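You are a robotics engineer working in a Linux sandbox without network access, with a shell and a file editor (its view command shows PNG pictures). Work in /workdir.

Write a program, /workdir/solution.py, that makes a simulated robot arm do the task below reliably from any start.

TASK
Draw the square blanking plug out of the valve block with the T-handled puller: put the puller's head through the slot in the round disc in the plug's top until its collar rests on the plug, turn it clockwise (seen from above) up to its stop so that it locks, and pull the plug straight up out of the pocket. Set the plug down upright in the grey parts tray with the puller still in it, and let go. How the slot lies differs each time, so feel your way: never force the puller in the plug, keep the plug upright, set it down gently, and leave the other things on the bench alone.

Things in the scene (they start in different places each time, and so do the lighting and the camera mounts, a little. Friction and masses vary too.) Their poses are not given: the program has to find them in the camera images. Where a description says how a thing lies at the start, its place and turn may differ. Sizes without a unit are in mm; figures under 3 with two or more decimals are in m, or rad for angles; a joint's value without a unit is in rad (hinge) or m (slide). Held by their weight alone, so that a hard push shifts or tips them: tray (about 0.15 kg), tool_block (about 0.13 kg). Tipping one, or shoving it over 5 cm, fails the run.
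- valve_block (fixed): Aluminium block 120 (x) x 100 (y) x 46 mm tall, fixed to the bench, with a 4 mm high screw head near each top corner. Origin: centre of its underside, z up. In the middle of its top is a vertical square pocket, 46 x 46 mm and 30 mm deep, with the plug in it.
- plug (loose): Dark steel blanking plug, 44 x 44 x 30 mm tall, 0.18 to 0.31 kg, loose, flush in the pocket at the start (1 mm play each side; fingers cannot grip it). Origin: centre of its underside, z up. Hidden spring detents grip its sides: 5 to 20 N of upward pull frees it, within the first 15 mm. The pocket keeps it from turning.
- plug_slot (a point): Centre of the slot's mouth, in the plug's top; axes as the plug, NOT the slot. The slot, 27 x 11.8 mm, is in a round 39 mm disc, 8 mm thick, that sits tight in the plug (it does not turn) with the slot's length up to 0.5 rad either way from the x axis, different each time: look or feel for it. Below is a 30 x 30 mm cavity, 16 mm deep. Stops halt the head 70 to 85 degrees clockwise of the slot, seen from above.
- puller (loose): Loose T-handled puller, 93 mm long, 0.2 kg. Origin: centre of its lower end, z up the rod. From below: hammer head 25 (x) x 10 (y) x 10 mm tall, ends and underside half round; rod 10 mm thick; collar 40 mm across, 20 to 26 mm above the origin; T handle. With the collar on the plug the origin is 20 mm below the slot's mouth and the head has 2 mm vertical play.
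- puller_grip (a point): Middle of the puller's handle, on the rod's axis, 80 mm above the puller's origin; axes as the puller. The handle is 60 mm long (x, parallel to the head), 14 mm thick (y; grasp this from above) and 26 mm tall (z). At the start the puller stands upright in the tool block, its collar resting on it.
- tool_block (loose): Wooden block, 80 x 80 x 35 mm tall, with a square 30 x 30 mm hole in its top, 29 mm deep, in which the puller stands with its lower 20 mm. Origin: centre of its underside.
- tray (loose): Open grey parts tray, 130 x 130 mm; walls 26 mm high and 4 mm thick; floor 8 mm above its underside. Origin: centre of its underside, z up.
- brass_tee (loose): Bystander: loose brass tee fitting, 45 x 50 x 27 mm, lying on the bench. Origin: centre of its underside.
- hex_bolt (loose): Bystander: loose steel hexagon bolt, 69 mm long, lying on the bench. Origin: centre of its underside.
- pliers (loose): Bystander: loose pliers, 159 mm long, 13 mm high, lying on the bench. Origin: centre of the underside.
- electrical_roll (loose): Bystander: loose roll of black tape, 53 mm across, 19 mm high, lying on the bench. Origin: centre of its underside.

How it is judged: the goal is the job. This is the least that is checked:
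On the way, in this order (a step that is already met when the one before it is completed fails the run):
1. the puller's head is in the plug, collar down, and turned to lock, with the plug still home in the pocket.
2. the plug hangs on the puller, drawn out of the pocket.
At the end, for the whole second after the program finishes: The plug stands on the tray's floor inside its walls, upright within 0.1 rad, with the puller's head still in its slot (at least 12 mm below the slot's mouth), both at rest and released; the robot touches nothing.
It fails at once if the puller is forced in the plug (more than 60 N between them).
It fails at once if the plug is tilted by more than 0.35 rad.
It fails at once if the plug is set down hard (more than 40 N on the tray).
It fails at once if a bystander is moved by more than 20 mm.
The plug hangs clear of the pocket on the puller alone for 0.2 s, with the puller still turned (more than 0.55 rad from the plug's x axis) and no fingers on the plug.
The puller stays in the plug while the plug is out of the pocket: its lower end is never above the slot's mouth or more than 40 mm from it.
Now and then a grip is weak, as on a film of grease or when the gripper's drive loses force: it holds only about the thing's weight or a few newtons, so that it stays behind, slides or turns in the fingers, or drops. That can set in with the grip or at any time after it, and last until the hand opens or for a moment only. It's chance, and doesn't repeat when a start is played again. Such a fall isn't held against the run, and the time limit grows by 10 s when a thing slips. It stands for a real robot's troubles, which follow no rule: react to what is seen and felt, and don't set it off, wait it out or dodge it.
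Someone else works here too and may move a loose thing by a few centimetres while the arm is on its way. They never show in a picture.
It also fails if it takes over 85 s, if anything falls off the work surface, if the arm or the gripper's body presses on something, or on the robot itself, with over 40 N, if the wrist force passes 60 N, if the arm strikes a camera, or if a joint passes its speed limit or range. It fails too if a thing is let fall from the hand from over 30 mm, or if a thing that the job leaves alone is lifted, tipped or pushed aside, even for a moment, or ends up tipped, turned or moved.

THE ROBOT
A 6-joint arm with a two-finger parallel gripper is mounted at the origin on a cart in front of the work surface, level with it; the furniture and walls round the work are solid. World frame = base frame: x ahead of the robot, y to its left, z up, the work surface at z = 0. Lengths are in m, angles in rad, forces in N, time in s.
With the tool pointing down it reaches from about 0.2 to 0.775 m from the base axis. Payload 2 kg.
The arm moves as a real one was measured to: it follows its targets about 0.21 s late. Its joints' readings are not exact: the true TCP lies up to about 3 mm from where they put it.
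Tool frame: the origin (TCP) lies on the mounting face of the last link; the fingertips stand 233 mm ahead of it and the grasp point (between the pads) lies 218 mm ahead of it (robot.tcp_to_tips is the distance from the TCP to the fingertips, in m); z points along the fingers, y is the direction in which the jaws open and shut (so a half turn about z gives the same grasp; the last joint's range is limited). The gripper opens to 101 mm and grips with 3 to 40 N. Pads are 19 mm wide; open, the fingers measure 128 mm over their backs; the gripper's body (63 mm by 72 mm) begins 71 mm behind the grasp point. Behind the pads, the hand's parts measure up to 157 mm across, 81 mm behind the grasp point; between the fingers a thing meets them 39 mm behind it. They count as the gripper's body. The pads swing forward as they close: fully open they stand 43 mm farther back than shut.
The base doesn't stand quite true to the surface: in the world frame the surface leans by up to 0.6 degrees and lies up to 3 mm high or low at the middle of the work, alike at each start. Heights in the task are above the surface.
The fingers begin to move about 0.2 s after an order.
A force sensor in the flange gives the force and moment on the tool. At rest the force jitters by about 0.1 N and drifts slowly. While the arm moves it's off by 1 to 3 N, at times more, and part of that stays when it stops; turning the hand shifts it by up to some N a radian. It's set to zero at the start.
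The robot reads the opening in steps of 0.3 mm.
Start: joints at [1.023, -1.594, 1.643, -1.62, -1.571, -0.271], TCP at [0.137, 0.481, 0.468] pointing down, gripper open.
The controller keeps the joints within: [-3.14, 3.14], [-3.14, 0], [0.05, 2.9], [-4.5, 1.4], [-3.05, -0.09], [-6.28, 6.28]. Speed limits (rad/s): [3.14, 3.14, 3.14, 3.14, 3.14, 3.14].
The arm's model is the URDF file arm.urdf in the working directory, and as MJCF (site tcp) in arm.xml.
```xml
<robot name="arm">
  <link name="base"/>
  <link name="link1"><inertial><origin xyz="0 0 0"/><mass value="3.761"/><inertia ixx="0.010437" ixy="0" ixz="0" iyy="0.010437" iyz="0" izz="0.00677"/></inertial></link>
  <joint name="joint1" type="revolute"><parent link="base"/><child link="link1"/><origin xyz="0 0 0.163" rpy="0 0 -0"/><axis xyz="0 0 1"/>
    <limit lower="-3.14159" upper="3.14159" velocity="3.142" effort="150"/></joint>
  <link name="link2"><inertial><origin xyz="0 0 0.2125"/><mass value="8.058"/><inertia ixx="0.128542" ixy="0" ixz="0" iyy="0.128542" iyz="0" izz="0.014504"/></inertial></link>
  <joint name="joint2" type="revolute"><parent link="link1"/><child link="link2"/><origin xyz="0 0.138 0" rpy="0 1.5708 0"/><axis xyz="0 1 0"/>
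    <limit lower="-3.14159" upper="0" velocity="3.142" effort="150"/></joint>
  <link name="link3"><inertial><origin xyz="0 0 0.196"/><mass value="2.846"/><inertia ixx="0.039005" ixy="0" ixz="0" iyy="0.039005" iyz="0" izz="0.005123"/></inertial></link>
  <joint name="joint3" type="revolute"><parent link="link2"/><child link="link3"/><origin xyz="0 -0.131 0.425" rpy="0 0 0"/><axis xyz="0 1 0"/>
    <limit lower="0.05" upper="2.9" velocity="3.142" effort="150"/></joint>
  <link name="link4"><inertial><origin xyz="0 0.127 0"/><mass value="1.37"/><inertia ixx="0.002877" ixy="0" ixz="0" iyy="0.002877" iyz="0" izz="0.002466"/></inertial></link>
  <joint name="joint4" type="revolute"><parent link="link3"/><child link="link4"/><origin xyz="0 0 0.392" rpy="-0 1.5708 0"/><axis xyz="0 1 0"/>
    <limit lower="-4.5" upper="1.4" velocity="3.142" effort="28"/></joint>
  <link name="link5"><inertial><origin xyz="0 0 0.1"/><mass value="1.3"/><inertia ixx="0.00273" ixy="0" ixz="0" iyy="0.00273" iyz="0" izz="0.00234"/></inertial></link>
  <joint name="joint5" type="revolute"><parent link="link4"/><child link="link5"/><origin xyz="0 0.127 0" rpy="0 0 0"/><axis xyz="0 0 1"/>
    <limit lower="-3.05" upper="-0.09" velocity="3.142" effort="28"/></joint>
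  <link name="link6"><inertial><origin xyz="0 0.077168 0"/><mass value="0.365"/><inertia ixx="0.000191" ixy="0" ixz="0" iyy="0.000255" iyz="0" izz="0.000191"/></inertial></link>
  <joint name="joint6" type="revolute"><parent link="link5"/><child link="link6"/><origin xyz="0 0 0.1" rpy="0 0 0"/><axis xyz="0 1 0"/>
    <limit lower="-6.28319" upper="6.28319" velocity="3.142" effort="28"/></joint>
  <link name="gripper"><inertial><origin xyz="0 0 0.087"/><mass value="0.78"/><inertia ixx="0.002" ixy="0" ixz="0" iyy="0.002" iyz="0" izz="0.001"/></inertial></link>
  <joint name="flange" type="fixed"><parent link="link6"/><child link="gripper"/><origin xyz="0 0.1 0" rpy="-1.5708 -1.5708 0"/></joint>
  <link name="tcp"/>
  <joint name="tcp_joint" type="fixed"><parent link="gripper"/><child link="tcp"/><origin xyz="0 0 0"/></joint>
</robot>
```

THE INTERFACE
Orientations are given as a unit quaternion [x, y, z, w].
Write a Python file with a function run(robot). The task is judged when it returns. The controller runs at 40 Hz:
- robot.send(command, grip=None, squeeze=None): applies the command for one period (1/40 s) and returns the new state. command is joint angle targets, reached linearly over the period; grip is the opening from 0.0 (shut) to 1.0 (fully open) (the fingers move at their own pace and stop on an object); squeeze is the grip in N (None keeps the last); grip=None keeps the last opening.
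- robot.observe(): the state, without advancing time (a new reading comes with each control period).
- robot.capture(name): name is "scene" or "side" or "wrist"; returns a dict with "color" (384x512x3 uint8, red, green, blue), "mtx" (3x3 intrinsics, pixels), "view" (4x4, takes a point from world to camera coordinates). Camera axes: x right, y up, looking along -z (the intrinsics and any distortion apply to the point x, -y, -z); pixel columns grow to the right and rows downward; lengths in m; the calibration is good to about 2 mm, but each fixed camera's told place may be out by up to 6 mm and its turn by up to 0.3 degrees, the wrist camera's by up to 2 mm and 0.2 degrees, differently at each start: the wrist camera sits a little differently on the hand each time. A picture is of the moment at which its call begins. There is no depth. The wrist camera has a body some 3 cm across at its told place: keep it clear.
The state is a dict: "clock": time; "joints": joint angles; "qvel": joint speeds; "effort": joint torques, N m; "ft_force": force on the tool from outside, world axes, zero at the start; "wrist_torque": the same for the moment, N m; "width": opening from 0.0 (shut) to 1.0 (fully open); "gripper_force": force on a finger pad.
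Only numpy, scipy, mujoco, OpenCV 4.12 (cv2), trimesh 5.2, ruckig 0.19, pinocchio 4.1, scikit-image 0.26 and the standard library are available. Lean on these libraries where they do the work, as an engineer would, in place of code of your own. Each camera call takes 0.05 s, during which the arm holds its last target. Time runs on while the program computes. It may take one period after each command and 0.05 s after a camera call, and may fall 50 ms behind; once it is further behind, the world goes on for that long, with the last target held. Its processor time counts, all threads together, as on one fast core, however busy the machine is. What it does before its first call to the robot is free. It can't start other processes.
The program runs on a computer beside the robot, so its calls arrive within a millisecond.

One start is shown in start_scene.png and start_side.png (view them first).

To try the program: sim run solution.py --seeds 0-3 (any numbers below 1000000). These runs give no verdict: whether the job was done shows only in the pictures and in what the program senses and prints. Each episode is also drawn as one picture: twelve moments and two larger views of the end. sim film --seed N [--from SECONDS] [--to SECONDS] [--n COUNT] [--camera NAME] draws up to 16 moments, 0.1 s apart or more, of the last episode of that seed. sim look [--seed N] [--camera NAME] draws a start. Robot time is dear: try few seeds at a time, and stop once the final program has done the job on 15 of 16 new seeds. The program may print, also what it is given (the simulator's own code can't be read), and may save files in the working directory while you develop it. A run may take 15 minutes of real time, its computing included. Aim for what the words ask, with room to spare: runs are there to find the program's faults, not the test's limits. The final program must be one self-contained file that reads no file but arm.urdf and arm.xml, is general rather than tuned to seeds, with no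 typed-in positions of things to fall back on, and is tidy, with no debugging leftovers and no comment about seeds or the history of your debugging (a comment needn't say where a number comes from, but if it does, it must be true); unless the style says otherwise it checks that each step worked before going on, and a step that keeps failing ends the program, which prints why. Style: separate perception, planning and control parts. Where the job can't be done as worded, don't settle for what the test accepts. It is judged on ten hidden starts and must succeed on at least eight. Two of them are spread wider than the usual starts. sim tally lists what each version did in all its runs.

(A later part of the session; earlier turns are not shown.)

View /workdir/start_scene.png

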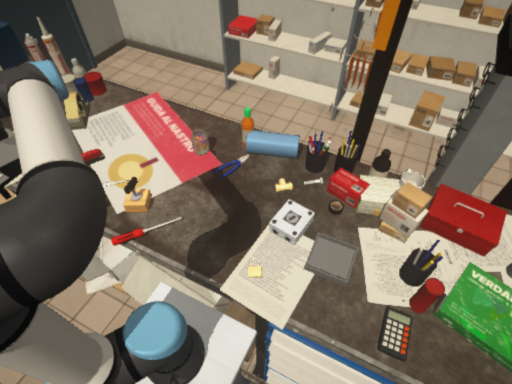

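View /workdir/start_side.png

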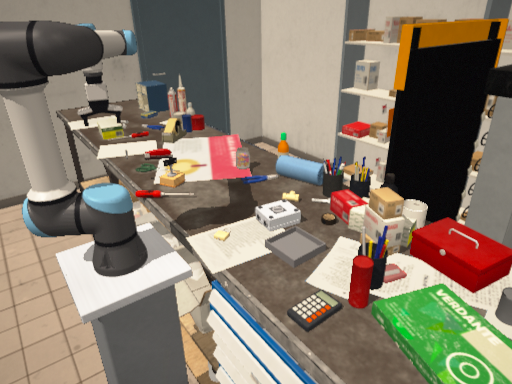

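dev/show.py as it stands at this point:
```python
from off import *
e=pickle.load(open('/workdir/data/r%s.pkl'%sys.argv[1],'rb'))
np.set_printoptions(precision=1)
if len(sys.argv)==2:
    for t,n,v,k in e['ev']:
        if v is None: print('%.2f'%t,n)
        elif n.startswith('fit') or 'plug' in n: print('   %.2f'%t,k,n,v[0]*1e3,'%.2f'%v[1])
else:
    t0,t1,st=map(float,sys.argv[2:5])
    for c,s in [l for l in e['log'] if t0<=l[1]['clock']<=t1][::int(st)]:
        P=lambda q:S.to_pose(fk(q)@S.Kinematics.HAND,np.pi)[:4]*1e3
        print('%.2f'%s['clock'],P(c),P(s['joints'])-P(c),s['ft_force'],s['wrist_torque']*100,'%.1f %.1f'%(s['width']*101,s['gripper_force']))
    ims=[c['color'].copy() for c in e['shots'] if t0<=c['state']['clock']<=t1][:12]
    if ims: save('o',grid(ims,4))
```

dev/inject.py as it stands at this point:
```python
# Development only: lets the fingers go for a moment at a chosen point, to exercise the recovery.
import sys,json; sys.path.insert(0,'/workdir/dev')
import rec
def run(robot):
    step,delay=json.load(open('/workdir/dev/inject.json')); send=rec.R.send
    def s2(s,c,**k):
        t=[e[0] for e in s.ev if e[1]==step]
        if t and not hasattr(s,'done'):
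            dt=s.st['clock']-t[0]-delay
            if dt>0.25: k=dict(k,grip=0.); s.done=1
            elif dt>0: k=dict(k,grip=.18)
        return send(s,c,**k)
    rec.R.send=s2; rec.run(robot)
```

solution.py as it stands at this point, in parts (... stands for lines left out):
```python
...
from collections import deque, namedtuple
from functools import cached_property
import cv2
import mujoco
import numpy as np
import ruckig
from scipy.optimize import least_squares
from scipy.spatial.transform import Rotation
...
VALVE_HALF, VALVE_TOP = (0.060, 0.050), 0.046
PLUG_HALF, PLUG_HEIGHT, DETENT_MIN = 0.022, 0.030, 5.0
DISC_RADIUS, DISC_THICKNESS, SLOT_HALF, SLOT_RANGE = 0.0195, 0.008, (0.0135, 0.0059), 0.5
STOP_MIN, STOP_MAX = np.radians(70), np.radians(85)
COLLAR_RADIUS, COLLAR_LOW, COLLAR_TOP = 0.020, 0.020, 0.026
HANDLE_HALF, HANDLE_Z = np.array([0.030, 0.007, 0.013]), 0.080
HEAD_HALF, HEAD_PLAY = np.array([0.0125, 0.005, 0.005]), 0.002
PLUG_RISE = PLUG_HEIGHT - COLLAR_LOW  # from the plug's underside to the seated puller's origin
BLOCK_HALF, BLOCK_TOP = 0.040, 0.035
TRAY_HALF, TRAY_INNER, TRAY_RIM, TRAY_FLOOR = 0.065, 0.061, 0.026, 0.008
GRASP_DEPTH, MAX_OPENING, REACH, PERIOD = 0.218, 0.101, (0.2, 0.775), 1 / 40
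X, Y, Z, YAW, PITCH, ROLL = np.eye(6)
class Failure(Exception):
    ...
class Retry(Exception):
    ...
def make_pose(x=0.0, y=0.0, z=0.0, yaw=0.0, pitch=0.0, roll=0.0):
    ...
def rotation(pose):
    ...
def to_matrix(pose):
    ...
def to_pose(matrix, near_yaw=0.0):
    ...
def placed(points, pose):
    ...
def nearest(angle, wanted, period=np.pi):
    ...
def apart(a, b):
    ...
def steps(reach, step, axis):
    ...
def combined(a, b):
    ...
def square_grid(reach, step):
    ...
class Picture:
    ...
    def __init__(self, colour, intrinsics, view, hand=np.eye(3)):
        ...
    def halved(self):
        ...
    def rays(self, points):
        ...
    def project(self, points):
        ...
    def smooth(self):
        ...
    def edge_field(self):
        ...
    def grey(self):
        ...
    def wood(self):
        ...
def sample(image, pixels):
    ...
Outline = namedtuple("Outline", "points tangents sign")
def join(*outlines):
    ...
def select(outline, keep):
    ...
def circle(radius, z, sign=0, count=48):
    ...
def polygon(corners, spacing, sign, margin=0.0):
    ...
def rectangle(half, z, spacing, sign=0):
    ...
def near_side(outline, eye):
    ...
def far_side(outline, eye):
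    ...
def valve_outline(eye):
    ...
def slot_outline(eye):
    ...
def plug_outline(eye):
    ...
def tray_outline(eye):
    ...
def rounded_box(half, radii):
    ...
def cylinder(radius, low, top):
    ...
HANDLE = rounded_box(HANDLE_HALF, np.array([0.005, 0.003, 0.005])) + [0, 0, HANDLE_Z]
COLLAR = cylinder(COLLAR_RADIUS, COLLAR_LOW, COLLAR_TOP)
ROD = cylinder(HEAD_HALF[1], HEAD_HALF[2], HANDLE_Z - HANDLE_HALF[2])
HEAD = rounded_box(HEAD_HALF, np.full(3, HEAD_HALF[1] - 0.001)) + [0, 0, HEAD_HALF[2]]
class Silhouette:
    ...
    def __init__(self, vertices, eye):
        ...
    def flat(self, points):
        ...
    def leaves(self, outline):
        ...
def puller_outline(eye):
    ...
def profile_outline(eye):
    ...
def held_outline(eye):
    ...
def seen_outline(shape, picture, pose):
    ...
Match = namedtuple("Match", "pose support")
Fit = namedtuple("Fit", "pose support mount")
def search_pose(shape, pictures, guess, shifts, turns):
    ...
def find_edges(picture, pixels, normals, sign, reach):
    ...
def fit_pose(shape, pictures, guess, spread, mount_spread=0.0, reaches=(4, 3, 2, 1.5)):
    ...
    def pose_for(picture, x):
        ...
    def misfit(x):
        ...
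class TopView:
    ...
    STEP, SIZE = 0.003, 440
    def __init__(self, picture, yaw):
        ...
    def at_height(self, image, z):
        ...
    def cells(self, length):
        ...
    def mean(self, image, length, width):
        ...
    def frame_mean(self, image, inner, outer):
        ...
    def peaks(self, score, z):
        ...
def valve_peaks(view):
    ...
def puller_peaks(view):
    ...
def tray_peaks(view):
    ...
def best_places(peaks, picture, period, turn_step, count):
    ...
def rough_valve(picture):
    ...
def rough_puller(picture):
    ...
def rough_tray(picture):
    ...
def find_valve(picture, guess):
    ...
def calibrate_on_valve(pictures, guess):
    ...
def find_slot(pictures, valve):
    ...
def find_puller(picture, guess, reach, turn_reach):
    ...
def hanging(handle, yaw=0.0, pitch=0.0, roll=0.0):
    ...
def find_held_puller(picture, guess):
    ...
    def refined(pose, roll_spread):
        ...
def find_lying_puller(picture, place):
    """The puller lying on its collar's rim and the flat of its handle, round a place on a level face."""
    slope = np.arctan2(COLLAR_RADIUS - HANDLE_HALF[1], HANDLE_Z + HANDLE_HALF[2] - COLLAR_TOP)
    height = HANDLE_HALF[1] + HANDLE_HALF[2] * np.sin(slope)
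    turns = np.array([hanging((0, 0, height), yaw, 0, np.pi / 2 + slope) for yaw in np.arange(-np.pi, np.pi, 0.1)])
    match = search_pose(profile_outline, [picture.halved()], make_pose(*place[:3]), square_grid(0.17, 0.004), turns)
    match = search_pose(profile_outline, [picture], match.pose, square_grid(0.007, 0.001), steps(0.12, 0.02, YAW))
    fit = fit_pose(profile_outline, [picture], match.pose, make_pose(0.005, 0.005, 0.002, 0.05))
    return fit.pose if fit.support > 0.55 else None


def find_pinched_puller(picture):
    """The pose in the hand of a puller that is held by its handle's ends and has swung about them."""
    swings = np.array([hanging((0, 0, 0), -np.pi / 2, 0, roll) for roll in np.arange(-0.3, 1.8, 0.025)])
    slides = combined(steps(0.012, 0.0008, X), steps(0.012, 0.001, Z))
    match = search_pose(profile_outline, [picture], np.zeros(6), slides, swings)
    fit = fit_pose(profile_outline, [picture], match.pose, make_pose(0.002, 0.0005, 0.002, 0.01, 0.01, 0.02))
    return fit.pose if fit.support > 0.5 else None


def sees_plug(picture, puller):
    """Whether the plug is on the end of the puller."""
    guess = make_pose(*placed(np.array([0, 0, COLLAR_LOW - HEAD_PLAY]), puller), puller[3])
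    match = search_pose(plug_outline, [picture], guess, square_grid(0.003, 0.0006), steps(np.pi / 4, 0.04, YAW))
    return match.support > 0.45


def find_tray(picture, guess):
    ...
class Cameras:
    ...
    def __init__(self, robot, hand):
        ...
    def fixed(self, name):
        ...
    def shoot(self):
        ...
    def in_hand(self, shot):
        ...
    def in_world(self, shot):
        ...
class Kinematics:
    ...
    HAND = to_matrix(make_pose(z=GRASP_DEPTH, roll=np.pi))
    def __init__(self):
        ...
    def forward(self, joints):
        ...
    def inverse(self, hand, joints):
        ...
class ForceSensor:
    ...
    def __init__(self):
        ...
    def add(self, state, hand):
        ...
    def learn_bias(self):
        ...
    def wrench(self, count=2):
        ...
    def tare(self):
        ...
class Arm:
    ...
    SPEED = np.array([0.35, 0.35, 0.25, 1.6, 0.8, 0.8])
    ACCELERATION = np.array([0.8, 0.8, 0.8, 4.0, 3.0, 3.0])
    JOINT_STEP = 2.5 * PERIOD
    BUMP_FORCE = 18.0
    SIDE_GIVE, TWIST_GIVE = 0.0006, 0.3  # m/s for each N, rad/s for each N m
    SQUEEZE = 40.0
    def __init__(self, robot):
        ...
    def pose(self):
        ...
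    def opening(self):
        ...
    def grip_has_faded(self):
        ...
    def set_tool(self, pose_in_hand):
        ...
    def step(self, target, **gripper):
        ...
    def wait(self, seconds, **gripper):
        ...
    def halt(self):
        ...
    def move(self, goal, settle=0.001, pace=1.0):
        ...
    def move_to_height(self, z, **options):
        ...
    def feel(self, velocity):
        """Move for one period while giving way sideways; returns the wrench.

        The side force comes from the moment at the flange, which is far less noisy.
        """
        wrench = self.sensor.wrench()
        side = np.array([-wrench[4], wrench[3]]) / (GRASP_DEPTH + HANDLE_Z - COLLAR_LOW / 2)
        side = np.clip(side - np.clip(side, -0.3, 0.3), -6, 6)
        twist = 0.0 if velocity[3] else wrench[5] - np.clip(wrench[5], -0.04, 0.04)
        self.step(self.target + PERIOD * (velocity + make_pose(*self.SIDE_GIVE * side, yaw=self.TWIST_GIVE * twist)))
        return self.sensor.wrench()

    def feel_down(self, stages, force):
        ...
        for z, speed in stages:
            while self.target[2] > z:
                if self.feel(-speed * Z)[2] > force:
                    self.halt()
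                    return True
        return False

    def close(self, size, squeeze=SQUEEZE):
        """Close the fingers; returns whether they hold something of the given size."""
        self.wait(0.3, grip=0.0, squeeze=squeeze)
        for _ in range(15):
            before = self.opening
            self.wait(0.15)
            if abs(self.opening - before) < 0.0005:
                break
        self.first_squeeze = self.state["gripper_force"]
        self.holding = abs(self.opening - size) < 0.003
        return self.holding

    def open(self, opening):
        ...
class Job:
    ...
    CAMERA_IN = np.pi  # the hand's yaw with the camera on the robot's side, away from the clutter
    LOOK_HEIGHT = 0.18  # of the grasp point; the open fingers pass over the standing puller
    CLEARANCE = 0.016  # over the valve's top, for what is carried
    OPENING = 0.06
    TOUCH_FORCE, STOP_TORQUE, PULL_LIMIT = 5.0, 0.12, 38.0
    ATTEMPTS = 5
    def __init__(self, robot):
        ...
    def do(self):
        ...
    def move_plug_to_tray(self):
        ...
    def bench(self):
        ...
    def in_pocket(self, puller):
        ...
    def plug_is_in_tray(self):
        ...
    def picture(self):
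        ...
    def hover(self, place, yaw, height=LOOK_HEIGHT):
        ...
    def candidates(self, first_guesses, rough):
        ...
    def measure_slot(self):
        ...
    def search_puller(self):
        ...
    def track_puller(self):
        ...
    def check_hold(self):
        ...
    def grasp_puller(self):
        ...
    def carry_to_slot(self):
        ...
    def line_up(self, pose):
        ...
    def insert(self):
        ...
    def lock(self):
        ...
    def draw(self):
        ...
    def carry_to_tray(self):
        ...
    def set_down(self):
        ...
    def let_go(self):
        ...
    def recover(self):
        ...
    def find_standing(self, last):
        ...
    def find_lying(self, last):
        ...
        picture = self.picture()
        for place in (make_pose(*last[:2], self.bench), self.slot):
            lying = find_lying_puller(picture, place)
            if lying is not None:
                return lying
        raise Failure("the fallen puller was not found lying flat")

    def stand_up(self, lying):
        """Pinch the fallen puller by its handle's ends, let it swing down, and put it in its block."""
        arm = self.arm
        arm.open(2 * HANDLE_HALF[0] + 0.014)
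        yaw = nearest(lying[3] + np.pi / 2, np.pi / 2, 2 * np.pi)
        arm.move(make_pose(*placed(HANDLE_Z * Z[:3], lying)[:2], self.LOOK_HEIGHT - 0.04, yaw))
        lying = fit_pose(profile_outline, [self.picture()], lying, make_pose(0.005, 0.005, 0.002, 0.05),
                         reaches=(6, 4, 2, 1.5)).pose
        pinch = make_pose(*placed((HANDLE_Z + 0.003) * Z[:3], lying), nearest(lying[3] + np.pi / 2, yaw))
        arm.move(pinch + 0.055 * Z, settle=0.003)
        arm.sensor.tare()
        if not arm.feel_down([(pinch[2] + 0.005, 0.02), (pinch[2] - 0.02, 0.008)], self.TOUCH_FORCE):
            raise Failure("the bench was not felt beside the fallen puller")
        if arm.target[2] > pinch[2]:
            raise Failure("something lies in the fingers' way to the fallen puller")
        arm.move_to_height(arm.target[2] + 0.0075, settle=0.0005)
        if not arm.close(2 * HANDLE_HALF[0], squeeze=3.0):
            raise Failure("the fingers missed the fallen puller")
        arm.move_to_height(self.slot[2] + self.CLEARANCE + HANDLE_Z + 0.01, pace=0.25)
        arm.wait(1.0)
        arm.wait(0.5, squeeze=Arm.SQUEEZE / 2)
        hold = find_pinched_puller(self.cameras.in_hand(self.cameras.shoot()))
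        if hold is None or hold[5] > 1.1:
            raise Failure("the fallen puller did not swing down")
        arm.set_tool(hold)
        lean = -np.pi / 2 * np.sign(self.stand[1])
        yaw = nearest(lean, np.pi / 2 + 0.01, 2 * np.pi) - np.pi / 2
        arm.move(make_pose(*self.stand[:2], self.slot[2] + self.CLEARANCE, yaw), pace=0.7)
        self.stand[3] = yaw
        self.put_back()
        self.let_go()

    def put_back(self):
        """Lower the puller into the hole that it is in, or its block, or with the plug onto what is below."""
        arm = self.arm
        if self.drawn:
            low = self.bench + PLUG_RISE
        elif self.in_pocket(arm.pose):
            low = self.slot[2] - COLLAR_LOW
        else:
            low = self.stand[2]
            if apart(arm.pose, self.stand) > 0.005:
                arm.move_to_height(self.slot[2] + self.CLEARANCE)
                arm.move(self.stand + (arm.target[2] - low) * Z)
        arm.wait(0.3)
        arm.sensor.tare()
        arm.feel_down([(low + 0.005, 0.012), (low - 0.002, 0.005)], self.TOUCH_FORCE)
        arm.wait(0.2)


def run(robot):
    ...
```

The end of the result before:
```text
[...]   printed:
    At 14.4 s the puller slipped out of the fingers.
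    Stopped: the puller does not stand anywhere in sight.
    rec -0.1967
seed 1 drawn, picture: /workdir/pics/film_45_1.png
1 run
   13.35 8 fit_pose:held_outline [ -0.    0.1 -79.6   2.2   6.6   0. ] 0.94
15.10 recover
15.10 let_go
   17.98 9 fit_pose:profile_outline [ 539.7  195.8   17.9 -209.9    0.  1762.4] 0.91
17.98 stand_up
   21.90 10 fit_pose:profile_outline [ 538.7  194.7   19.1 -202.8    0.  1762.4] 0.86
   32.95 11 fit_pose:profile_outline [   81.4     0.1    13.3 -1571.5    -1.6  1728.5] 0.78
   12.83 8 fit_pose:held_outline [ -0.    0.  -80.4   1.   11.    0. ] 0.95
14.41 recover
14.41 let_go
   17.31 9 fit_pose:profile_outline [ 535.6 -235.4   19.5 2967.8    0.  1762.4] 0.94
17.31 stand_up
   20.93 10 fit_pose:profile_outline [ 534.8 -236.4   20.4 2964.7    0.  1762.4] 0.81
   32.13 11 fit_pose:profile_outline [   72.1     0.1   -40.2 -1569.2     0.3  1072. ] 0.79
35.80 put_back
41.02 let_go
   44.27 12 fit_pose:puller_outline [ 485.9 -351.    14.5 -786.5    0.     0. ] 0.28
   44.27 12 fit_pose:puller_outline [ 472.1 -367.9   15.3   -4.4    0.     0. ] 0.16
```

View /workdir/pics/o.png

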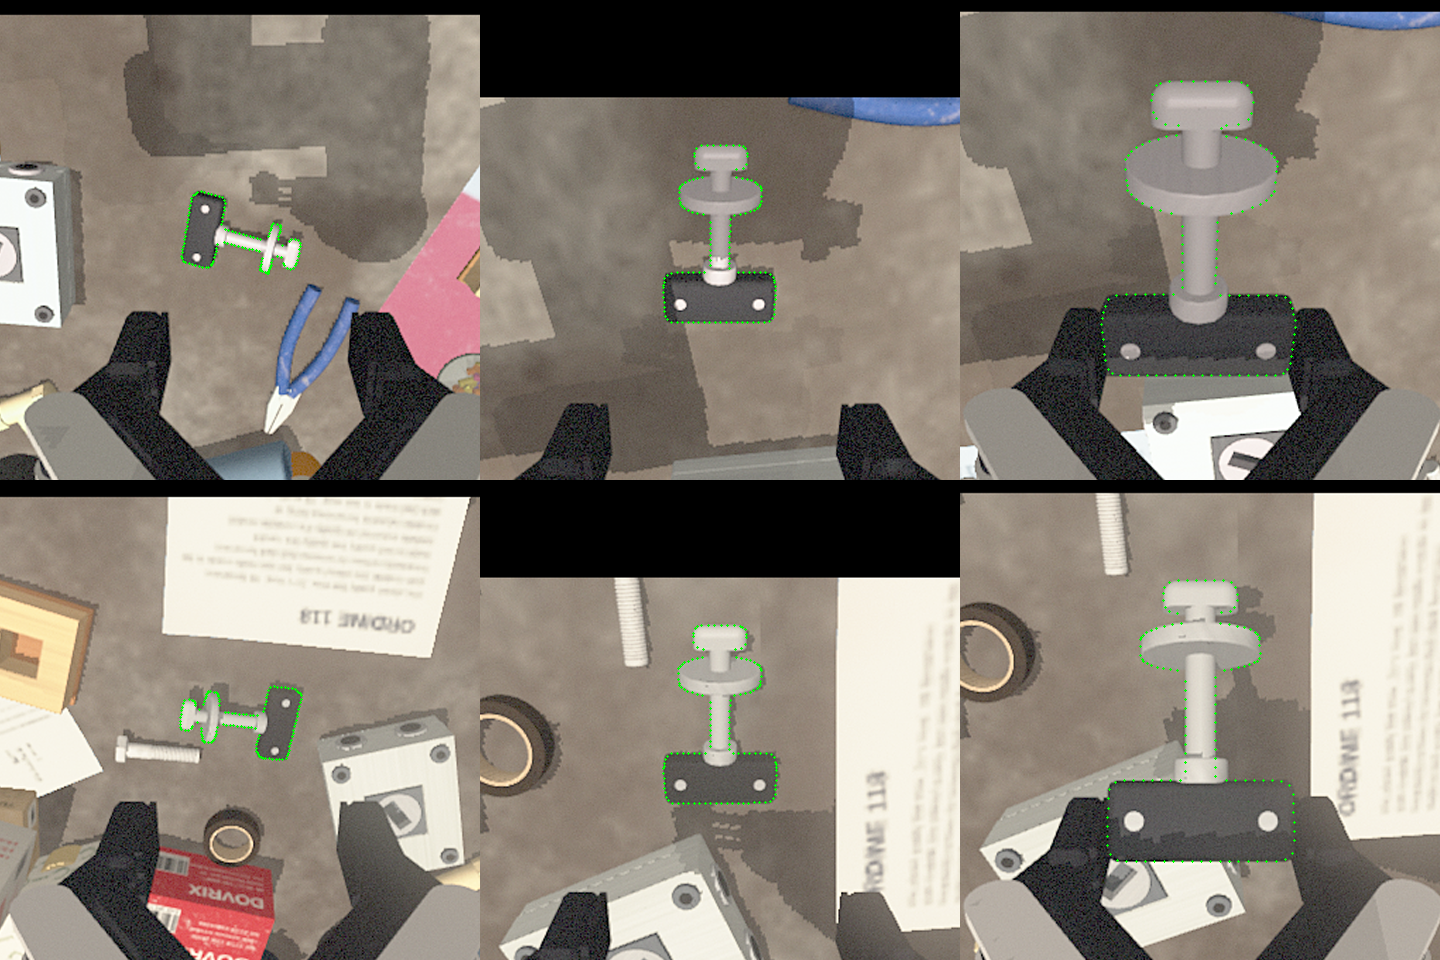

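```bash
cd /workdir/dev; python3 show.py -0.1850 25.5 33 10;  python3 show.py -0.1967 25 44 14; cd ..; sim film --seed 1 --from 33 --to 44 --n 8 --camera side;  sim film --seed 1 --from 33 --to 44 --n 8 --camera wrist
```

```text
25.50 [ 522.3  114.9    7.5 1368. ] [-0.   0.   2.8  0. ] [ 0.1 -0.5 -0.1] [-1.5  0.2  1.6] 74.0 0.0
25.75 [ 522.3  114.9    5.5 1368. ] [-0.  -0.   1.7  0. ] [-0.2 -0.   0.3] [-0.6  1.8  1. ] 74.0 0.0
26.00 [ 522.3  114.9    3.5 1368. ] [0.  0.  1.6 0. ] [-0.  -0.2 -0. ] [-0.6 -1.3  1.5] 74.0 0.0
26.25 [ 522.3  114.9    1.5 1368. ] [-0.  -0.   1.6  0. ] [ 0.  -0.5  0.5] [-1.1 -1.1  2.7] 74.0 0.0
26.50 [ 522.3  114.9   -0.5 1368. ] [-0.   0.   1.6  0. ] [ 0.7 -0.   0.2] [-0.3 -1.2  0.7] 74.0 0.0
26.75 [ 522.3  114.9   -2.5 1368. ] [ 0.  -0.   1.6 -0. ] [-0.  -0.1  0.5] [0.4 1.7 0.5] 74.0 0.0
27.00 [ 522.3  114.9   -4.5 1368. ] [-0.   0.   1.6  0. ] [ 0.3 -0.2  0.4] [-0.1  0.5  0.2] 74.0 0.0
27.25 [ 522.3  114.9   -6.5 1368. ] [ 0.  -0.   1.6  0. ] [-0.4 -0.6  0.1] [-3.1  2.1  0.8] 74.0 0.0
27.50 [ 522.4  114.9   -1.1 1368. ] [-0.   0.  -3.9  0.1] [-1.3 -0.6  1.6] [-2.2 48.5  1.8] 74.0 0.8
27.75 [ 522.4  114.9    2.3 1368. ] [ 0.  -0.  -2.1  0. ] [ 0.  -0.5  0.3] [ 0.1 -1.5  0.3] 74.0 0.0
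28.00 [ 522.4  114.9    2.3 1368. ] [ 0.   0.  -0.2 -0. ] [ 0.1 -0.6 -0.4] [-1.7 -0.8  1.6] 74.0 0.0
28.25 [ 522.4  114.9    2.3 1368. ] [ 0.  0. -0. -0.] [-1.9 -0.   5.5] [-1.4 13.2  7.1] 59.8 9.2
28.50 [ 522.4  114.9    2.3 1368. ] [ 0.1 -0.   0.   0. ] [ 0.3 -0.1  0.1] [-1.1 -4.2  1.8] 60.1 4.4
28.75 [ 522.4  114.9    5.1 1368. ] [-0.1  0.  -2.6  0. ] [ 0.  -0.2 -1.8] [-0.2 -4.2  1.2] 60.1 4.2
29.00 [ 522.4  114.9   18.4 1368. ] [ -0.2  -0.  -10.3   0. ] [-0.3 -0.2 -2.9] [-4.9  1.1  1.2] 60.1 4.3
29.25 [ 522.4  114.9   34.  1368. ] [ -0.1  -0.  -12.4   0. ] [ 0.3  0.2 -2. ] [-3.6 -0.3  0.4] 60.1 4.3
29.50 [ 522.4  114.9   49.6 1368. ] [ -0.1  -0.  -12.6  -0. ] [-0.1 -0.3 -2.2] [-7.2  3.7  1.2] 60.1 4.4
29.75 [ 522.4  114.9   65.2 1368. ] [ -0.1  -0.  -12.6   0. ] [-0.8 -0.5 -2.5] [-6.4  3.6  0.9] 60.1 4.4
30.00 [ 522.4  114.9   80.9 1368. ] [ -0.1  -0.  -12.6   0. ] [ 0.7 -0.2 -1.3] [-8.1  1.3  1.7] 60.1 4.4
30.25 [ 522.4  114.9   96.5 1368. ] [ -0.1  -0.  -12.6   0. ] [ 0.4  0.  -2.2] [-2.6 -0.9  0.3] 60.1 4.4
30.50 [ 522.4  114.9  112.1 1368. ] [ -0.1  -0.  -12.7   0. ] [ 0.1 -0.6 -2.1] [-7.2  0.1  1.6] 60.1 4.4
30.75 [ 522.4  114.9  127.7 1368. ] [ -0.1  -0.  -12.6   0. ] [ 0.5 -0.1 -2.1] [-4.5 -0.3  0.6] 60.1 4.4
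31.00 [ 522.4  114.9  142.5 1368. ] [ -0.1  -0.  -11.8   0. ] [-0.  -0.1 -1.9] [-5.2 -1.5  1.3] 60.1 4.4
31.25 [ 522.4  114.9  147.9 1368. ] [-0.  -0.  -4.5  0. ] [-0.3 -0.5 -1.5] [-7.6  4.   2.3] 60.1 4.4
31.50 [ 522.4  114.9  147.9 1368. ] [-0.1 -0.  -0.7  0. ] [ 0.  -0.5 -2.5] [-6.3 -0.4  0.4] 60.1 4.4
31.75 [ 522.4  114.9  147.9 1368. ] [-0.1 -0.  -0.2 -0. ] [-0.3 -0.5 -2.3] [-6.6  0.7  1.4] 60.1 4.4
32.00 [ 522.4  114.9  147.9 1368. ] [-0.1 -0.  -0.2  0. ] [-0.2 -0.5 -2.5] [-6.6  0.3  1.8] 60.1 4.4
32.25 [ 522.4  114.9  147.9 1368. ] [-0.1 -0.  -0.2  0. ] [ 0.2 -0.4 -2.2] [-8.   1.9  2.9] 60.1 4.4
32.50 [ 522.4  114.9  147.9 1368. ] [-0.1 -0.  -0.2 -0. ] [ 0.1 -0.5 -2.5] [-6.5  3.3  1.3] 59.1 34.1
32.75 [ 522.4  114.9  147.9 1368. ] [-0.1 -0.  -0.2  0. ] [-0.2 -0.5 -2. ] [-7.7  1.5  1.9] 59.1 34.1
25.01 [ 549.2 -156.2    5.  4535.4] [0.  0.  1.6 0. ] [-5.4  7.6  0.2] [  4.    3.3 -13.7] 74.0 0.0
25.36 [ 549.2 -156.2    2.2 4535.4] [-0.   0.   1.6  0. ] [-6.   8.2  0.1] [  3.9   3.2 -15. ] 74.0 0.0
25.71 [ 549.2 -156.2   -0.6 4535.4] [-0.   0.   1.6  0. ] [-5.3  8.1  0.1] [  5.7   3.4 -14.7] 74.0 0.0
26.06 [ 549.2 -156.2   -3.4 4535.4] [ 0.   0.   1.6 -0. ] [-5.2  7.4 -0.1] [  4.2   3.4 -14.3] 74.0 0.0
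26.41 [ 549.2 -156.2   -6.2 4535.4] [ 0.  -0.   1.6 -0. ] [-6.3  7.7  2.1] [ 11.2  19.  -16. ] 74.0 1.4
26.76 [ 549.2 -156.2    2.5 4535.5] [-0.1  0.  -5.6  0. ] [-6.2  7.4 -0.1] [  5.    2.9 -15.5] 74.0 0.0
27.11 [ 549.2 -156.2    2.7 4535.5] [ 0.  -0.  -0.3 -0. ] [-6.2  7.4 -0.3] [  5.8   3.4 -14.3] 74.0 0.0
27.46 [ 549.2 -156.2    2.7 4535.5] [ 0.1 -0.   0.1  0. ] [-6.1  7.4  0.1] [  5.8  -4.7 -14.6] 60.1 4.2
27.81 [ 549.2 -156.2    3.2 4535.5] [ 0.1 -0.  -0.5 -0. ] [-5.8  7.8 -0.2] [  3.3  -7.4 -14.7] 60.1 4.2
28.16 [ 549.2 -156.2   18.7 4535.5] [ -0.2   0.1 -10.3  -0. ] [-6.   8.  -2.3] [  9.    3.  -14.7] 60.1 4.2
28.51 [ 549.2 -156.2   40.6 4535.5] [ -0.1   0.1 -12.6  -0. ] [-5.7  7.7 -1.6] [ 10.    3.6 -14.8] 60.1 4.3
28.86 [ 549.2 -156.2   62.5 4535.5] [ -0.1   0.1 -12.7   0. ] [-6.3  8.1 -1.8] [ 12.1   3.  -16.1] 60.1 4.3
29.21 [ 549.2 -156.2   84.4 4535.5] [ -0.1   0.  -12.7  -0. ] [-6.3  7.8 -2.5] [  9.1   2.3 -15.3] 60.1 4.3
29.56 [ 549.2 -156.2  106.2 4535.5] [ -0.1   0.  -12.7  -0. ] [-5.2  8.1 -2.1] [ 10.4   3.1 -15.2] 60.1 4.3
29.91 [ 549.2 -156.2  128.1 4535.5] [ -0.1   0.  -12.7   0. ] [-5.8  7.6 -2.4] [  9.6   2.2 -14.5] 60.1 4.3
30.26 [ 549.2 -156.2  146.9 4535.5] [-0.   0.  -9.9  0. ] [-6.3  7.9 -2.1] [ 10.8   2.7 -14.7] 60.1 4.3
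30.61 [ 549.2 -156.2  149.  4535.5] [-0.1  0.1 -1.   0. ] [-6.   8.3 -1.8] [  9.9   3.2 -14.5] 60.1 4.3
30.96 [ 549.2 -156.2  149.  4535.5] [-0.1  0.1 -0.2  0. ] [-5.8  8.1 -2.3] [  9.7   2.3 -14.2] 60.1 4.3
31.31 [ 549.2 -156.2  149.  4535.5] [-0.1  0.1 -0.2 -0. ] [-6.   7.8 -2.3] [  9.5   1.8 -15.3] 60.1 4.3
31.66 [ 549.2 -156.2  149.  4535.5] [-0.1  0.1 -0.2 -0. ] [-5.9  8.1 -2.8] [ 16.   -0.1 -15.5] 59.1 33.7
32.01 [ 549.2 -156.2  149.  4535.5] [-0.1  0.1 -0.2  0. ] [-6.1  7.9 -2.2] [ 10.   3. -15.] 59.1 33.7
32.67 [ 551.2 -158.9  149.4 4496.7] [-1.9  2.6 -0.5 35.2] [-6.4  8.2 -2.4] [ 12.4   4.6 -14.7] 59.1 33.7
33.02 [ 563.7 -184.3  151.9 4185.5] [ -7.3  16.5  -1.8 192.3] [-6.   9.1 -1.5] [  3.    6.5 -15.1] 59.1 33.7
33.38 [ 570.  -222.3  154.2 3793.5] [ -2.7  22.1  -1.8 222. ] [-4.8  8.  -2.1] [-23.7  27.9 -14.7] 59.1 33.8
33.73 [ 564.7 -261.5  155.4 3401.5] [  4.1  22.   -1.2 223. ] [-3.4  8.6 -1. ] [-26.2  67.8 -13.4] 59.1 33.8
34.08 [ 549.2 -296.   155.2 3009.3] [  9.8  18.5  -0.7 223.7] [-2.   7.6 -1. ] [ -0.6 107.8 -11.8] 59.1 33.8
34.42 [ 528.  -321.9  153.6 2617.1] [ 12.8  13.3  -0.5 226.8] [-0.9  7.1 -1.7] [ 48.5 130.9  -9. ] 59.1 33.8
34.77 [ 506.5 -338.2  150.4 2224.8] [ 12.6   7.8  -0.6 231.8] [-0.8  6.9 -1.1] [114.9 125.2  -6.2] 59.1 33.8
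35.12 [ 489.9 -346.6  145.7 1832.3] [  9.2   2.9   0.1 232.5] [ 0.6  7.3 -0.7] [176.   85.4  -2.6] 59.1 33.8
35.48 [ 483.6 -349.8  141.7 1579.6] [  2.4   0.3  -0.7 123.1] [ 1.5  7.  -0.5] [215.8  22.5   2.4] 59.1 33.8
35.83 [ 483.3 -349.9  141.5 1567.4] [ 0.2  0.1 -0.5  9.8] [ 1.2  6.6 -0.9] [221.   -1.4   2.8] 59.1 33.8
36.17 [ 483.3 -349.9  140.6 1567.4] [-0.   0.1  0.6  1.3] [ 1.2  6.  -0.8] [219.6  -2.6   2.2] 59.1 33.8
36.52 [ 483.3 -349.9  136.4 1567.4] [-0.   0.1  2.   1.1] [ 1.2  5.9 -1.4] [218.9  -1.7   2.2] 59.1 33.8
36.88 [ 483.3 -349.9  132.2 1567.4] [-0.   0.1  2.1  1.1] [ 1.   5.8 -0.7] [218.7  -2.5   3. ] 59.1 33.8
37.23 [ 483.3 -349.9  128.  1567.4] [-0.   0.1  2.1  1.1] [ 1.2  5.8 -1. ] [218.9  -2.2   1.1] 59.1 33.8
37.58 [ 483.3 -349.9  123.8 1567.4] [-0.   0.1  2.1  1.1] [ 1.2  5.9 -1.4] [219.8  -1.9   1.7] 59.1 33.8
37.92 [ 483.3 -349.9  119.6 1567.4] [-0.   0.1  2.1  1.1] [ 0.9  6.5 -0.9] [220.6  -3.1   2.5] 59.1 33.8
38.27 [ 483.3 -349.9  115.4 1567.4] [-0.   0.1  2.1  1. ] [ 2.3  5.9 -1.1] [219.1  -3.4   0.8] 59.1 33.8
38.62 [ 483.3 -349.9  111.2 1567.4] [-0.   0.1  2.1  1. ] [ 1.4  6.  -1.1] [219.7  -3.6   1.5] 59.1 33.8
38.98 [ 483.3 -349.9  107.  1567.4] [-0.   0.1  2.1  1.1] [ 1.2  5.9 -1.1] [219.5  -2.2   2.1] 59.1 33.8
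39.33 [ 483.3 -349.9  102.8 1567.4] [-0.   0.1  2.1  1.1] [ 1.1  6.5 -1.1] [219.   -2.1   1.3] 59.1 33.8
39.67 [ 483.3 -349.9  100.2 1567.4] [-0.   0.1  0.9  1.1] [ 0.9  6.3 -0.7] [220.7  -1.4   1.5] 59.1 33.8
40.02 [ 483.3 -349.9   98.5 1567.4] [-0.   0.1  0.7  1.1] [ 0.9  5.8 -1. ] [219.8  -0.6   1.2] 59.1 33.8
40.38 [ 483.3 -349.9   96.7 1567.4] [-0.   0.1  0.7  1.1] [ 0.7  6.2 -0.7] [220.3  -1.6   1. ] 59.1 33.8
40.73 [ 483.3 -349.9   95.  1567.4] [-0.   0.1  0.7  1. ] [0.9 6.  0.1] [187.6  -2.4   3.1] 59.1 33.8
41.08 [ 483.3 -350.    94.5 1567.2] [-0.  -0.2  0.8 -2.2] [0.8 6.4 6.4] [17.9 15.  -4.9] 59.8 11.9
41.42 [ 483.3 -350.   100.  1567.2] [-0.  -0.2 -4.7 -1.8] [1.  6.2 4.6] [78.2 14.5 -9.6] 59.8 11.8
41.77 [ 483.3 -350.   162.9 1567.2] [  0.3  -0.1 -37.4   2.3] [ 1.3  6.3 -1.4] [225.6  -3.6   2.3] 59.8 11.6
42.12 [ 483.3 -350.   180.  1567.2] [ 0.3 -0.  -6.  -0.3] [ 0.7  5.8 -0.5] [210.5  -1.2   1.9] 60.1 2.5
42.48 [ 483.3 -350.   180.  1567.2] [ 0.   0.1 -0.5  1. ] [ 1.4  6.1 -1.4] [219.1  -2.2   2.3] 60.1 2.5
42.83 [ 483.3 -350.2  180.  1567.2] [ 0.8 -0.3 -0.9  4.3] [ 0.9  5.6 -1.7] [210.9  -1.7   0.3] 60.1 2.4
43.17 [ 483.3 -350.4  180.  1567.2] [ 1.2 -1.3 -1.3  4.7] [ 1.1  5.5 -0.6] [165.1  -1.5   0.3] 60.1 2.4
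43.52 [ 483.3 -350.6  180.  1567.2] [ 0.6 -0.8 -1.6  3.6] [ 0.6  3.4 -0.9] [107.4  -1.7  -1. ] 60.1 2.4
43.88 [ 483.3 -350.8  180.  1567.2] [ 0.1 -0.4 -1.4  2.7] [ 0.8  1.1 -0.9] [37.6 -1.6 -1.5] 60.1 2.2
picture: /workdir/pics/part_2_1.png
picture: /workdir/pics/part_3_1.png
```

```bash
cd /workdir; python3 - <<'E'
s=open('solution.py').read()
def rep(a,b,n=1):
    global s
    assert s.count(a)==n,(a,s.count(a)); s=s.replace(a,b)
def between(a,b,new):
    global s
    i=s.index(a); j=s.index(b,i) if b else len(s); s=s[:i]+new+s[j:]
between('def find_pinched_puller','def sees_plug','''def refine_lying_puller(picture, guess):
    match = search_pose(profile_outline, [picture], guess, square_grid(0.007, 0.001), steps(0.12, 0.02, YAW))
    fit = fit_pose(profile_outline, [picture], match.pose, make_pose(0.005, 0.005, 0.002, 0.05))
    return fit.pose if fit.support > 0.55 else None


''')
rep('''    match = search_pose(profile_outline, [picture], match.pose, square_grid(0.007, 0.001), steps(0.12, 0.02, YAW))
    fit = fit_pose(profile_outline, [picture], match.pose, make_pose(0.005, 0.005, 0.002, 0.05))
    return fit.pose if fit.support > 0.55 else None
''','''    return refine_lying_puller(picture, match.pose)
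''')
between('    def stand_up(self','    def put_back','''    def stand_up(self, lying):
        """Put the fallen puller back in its block.

        The hand takes it by the handle's ends, leaning towards the handle's top, and so
        need not lean as far as level the other way to stand it upright.
        """
        arm, lean, opening = self.arm, 0.5, 2 * HANDLE_HALF[0] + 0.014
        arm.open(opening)
        middle = (HANDLE_Z + 0.002) * Z[:3]
        yaw = nearest(lying[3] - np.pi / 2, np.pi / 2, 2 * np.pi)
        self.hover(placed(middle, lying), yaw)
        seen = refine_lying_puller(self.picture(), lying)
        lying = lying if seen is None else seen
        grip = make_pose(*placed(middle, lying), nearest(lying[3] - np.pi / 2, yaw), lean)
        arm.move(grip + 0.055 * Z, settle=0.0005)
        arm.wait(0.1)
        arm.sensor.tare()
        touched = arm.feel_down([(grip[2] + 0.006, 0.02), (grip[2] - 0.015, 0.006)], self.TOUCH_FORCE)
        if not touched or arm.target[2] > grip[2] + 0.003:
            raise Failure("the fingers do not get down beside the fallen puller")
        arm.move_to_height(arm.target[2] + 0.007, settle=0.0005)  # the pads swing forward as they close
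        if not arm.close(2 * HANDLE_HALF[0]):
            raise Failure("the fingers missed the fallen puller")
        hold = to_pose(np.linalg.inv(arm.hand) @ to_matrix(lying))
        arm.set_tool(make_pose(hold[0], 0.0, hold[2], np.pi / 2, 0.0, hold[5]))
        height = self.slot[2] + self.CLEARANCE
        arm.move_to_height(height + 0.04, settle=0.01)
        self.stand[3] = np.pi if self.stand[1] > 0 else 0.0  # the hand leans over the middle of the bench
        arm.move(make_pose(*self.stand[:2], height + 0.04, self.stand[3], 0.0, hold[5]), settle=0.01)
        arm.move(make_pose(*self.stand[:2], height, self.stand[3]), pace=0.7)
        self.put_back()
        arm.open(opening + 0.01)
        arm.move_to_height(self.LOOK_HEIGHT, settle=0.01)
        arm.move(make_pose(*arm.target[:4]), pace=0.7, settle=0.005)

''')
between('        wrench = self.sensor.wrench()\n        side','        self.step(self.target + PERIOD','''        (_, _, fz), (mx, my, mz) = self.sensor.wrench().reshape(2, 3)
        x, y, z = self.hand[:3, :3] @ (self.tool[:3, 3] - [0, 0, GRASP_DEPTH])
        side = np.array([my + x * fz, y * fz - mx]) / z
        twist = 0.0 if velocity[3] else mz - x * side[1] + y * side[0]
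        side = np.clip(side - np.clip(side, -0.3, 0.3), -6, 6)
        twist -= np.clip(twist, -0.04, 0.04)
''')
rep("def close(self, size, squeeze=SQUEEZE):","def close(self, size):")
rep("squeeze=squeeze)","squeeze=self.SQUEEZE)")
rep("for _ in range(15):\n            before","for _ in range(10):\n            before")
open('solution.py','w').write(s)
E
echo '["carry_to_slot",1.7]' > dev/inject.json; sim run dev/inject.py --seeds 5; echo '["carry_to_slot",1.5]' > dev/inject.json; sim run dev/inject.py --seeds 1; cd dev; python3 show.py -0.1850 | sed -n 10,26p;  python3 show.py -0.1967 | sed -n 10,26p
```

```text
seed 5: ran (72.3 s, 3.65 s of it while the program computed)
  peaks (forces smoothed over 0.04 s; joint_speed as a share of its limit): {'wrist_N': 13.85, 'joint_speed': 0.69}
  printed:
    At 15.0 s the puller slipped out of the fingers.
    Done: the plug stands in the tray with the puller in it.
    rec -0.1850
seed 5 drawn, picture: /workdir/pics/film_46_5.png
1 run
seed 1: ran (74.07 s, 3.94 s of it while the program computed)
  peaks (forces smoothed over 0.04 s; joint_speed as a share of its limit): {'wrist_N': 11.61, 'joint_speed': 0.54}
  printed:
    At 14.5 s the puller slipped out of the fingers.
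    Done: the plug stands in the tray with the puller in it.
    rec -0.1967
seed 1 drawn, picture: /workdir/pics/film_47_1.png
1 run
   13.26 8 fit_pose:held_outline [  0.1   0.1 -79.6   3.    5.5   0. ] 0.94
15.03 recover
15.03 let_go
   17.91 9 fit_pose:profile_outline [ 539.1  189.2   18.6 -230.7    0.  1762.4] 0.93
17.91 stand_up
   21.62 10 fit_pose:profile_outline [ 538.4  188.5   19.7 -228.2    0.  1762.4] 0.92
35.14 put_back
   44.42 11 fit_pose:puller_outline [ 557.1  383.1    9.1 3146.8    0.     0. ] 0.95
44.42 grasp_puller
   46.24 12 fit_pose:puller_outline [ 557.   383.5   11.4 3142.6    0.     0. ] 0.91
   47.12 13 fit_pose:puller_outline [ 557.1  383.5   10.8 3140.9    0.     0. ] 0.94
48.04 carry_to_slot
   48.54 14 fit_pose:held_outline [ -0.1   0.2 -80.3   1.    9.3   0. ] 0.94
51.12 insert
   51.12 15 fit_pose:held_outline [ -0.1   0.2 -80.1   1.1   9.7  -0. ] 0.92
   51.77 16 fit_pose:held_outline [ -0.1   0.2 -80.    0.8  10.1  -0. ] 0.91
   55.22 17 fit_pose:held_outline [ -0.    0.2 -79.8   0.6  10.6  -0. ] 0.85
   12.95 8 fit_pose:held_outline [  0.2  -0.  -79.5   1.7  10.7   0. ] 0.95
14.53 recover
14.53 let_go
   17.45 9 fit_pose:profile_outline [ 533.  -240.7   20.2 2997.7    0.  1762.4] 0.92
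17.45 stand_up
   21.62 10 fit_pose:profile_outline [ 532.4 -242.3   21.3 2993.3    0.  1762.4] 0.87
35.02 put_back
   44.30 11 fit_pose:puller_outline [ 484.4 -349.5   13.5 3166.9    0.     0. ] 0.94
44.30 grasp_puller
   48.10 12 fit_pose:puller_outline [ 483.3 -349.5   15.2 3163.4    0.     0. ] 0.86
   49.00 13 fit_pose:puller_outline [ 483.9 -349.7   14.1 3163.4    0.     0. ] 0.88
49.92 carry_to_slot
   50.42 14 fit_pose:held_outline [ -0.6  -0.  -80.    2.4   7.9   0. ] 0.93
52.60 insert
   52.60 15 fit_pose:held_outline [ -1.   -0.  -80.7   1.4   9.4   0. ] 0.93
   53.25 16 fit_pose:held_outline [ -1.   -0.  -80.7   0.4  10.1   0. ] 0.89
   56.77 17 fit_pose:held_outline [ -1.   -0.  -80.7   1.1   9.4   0. ] 0.82
```

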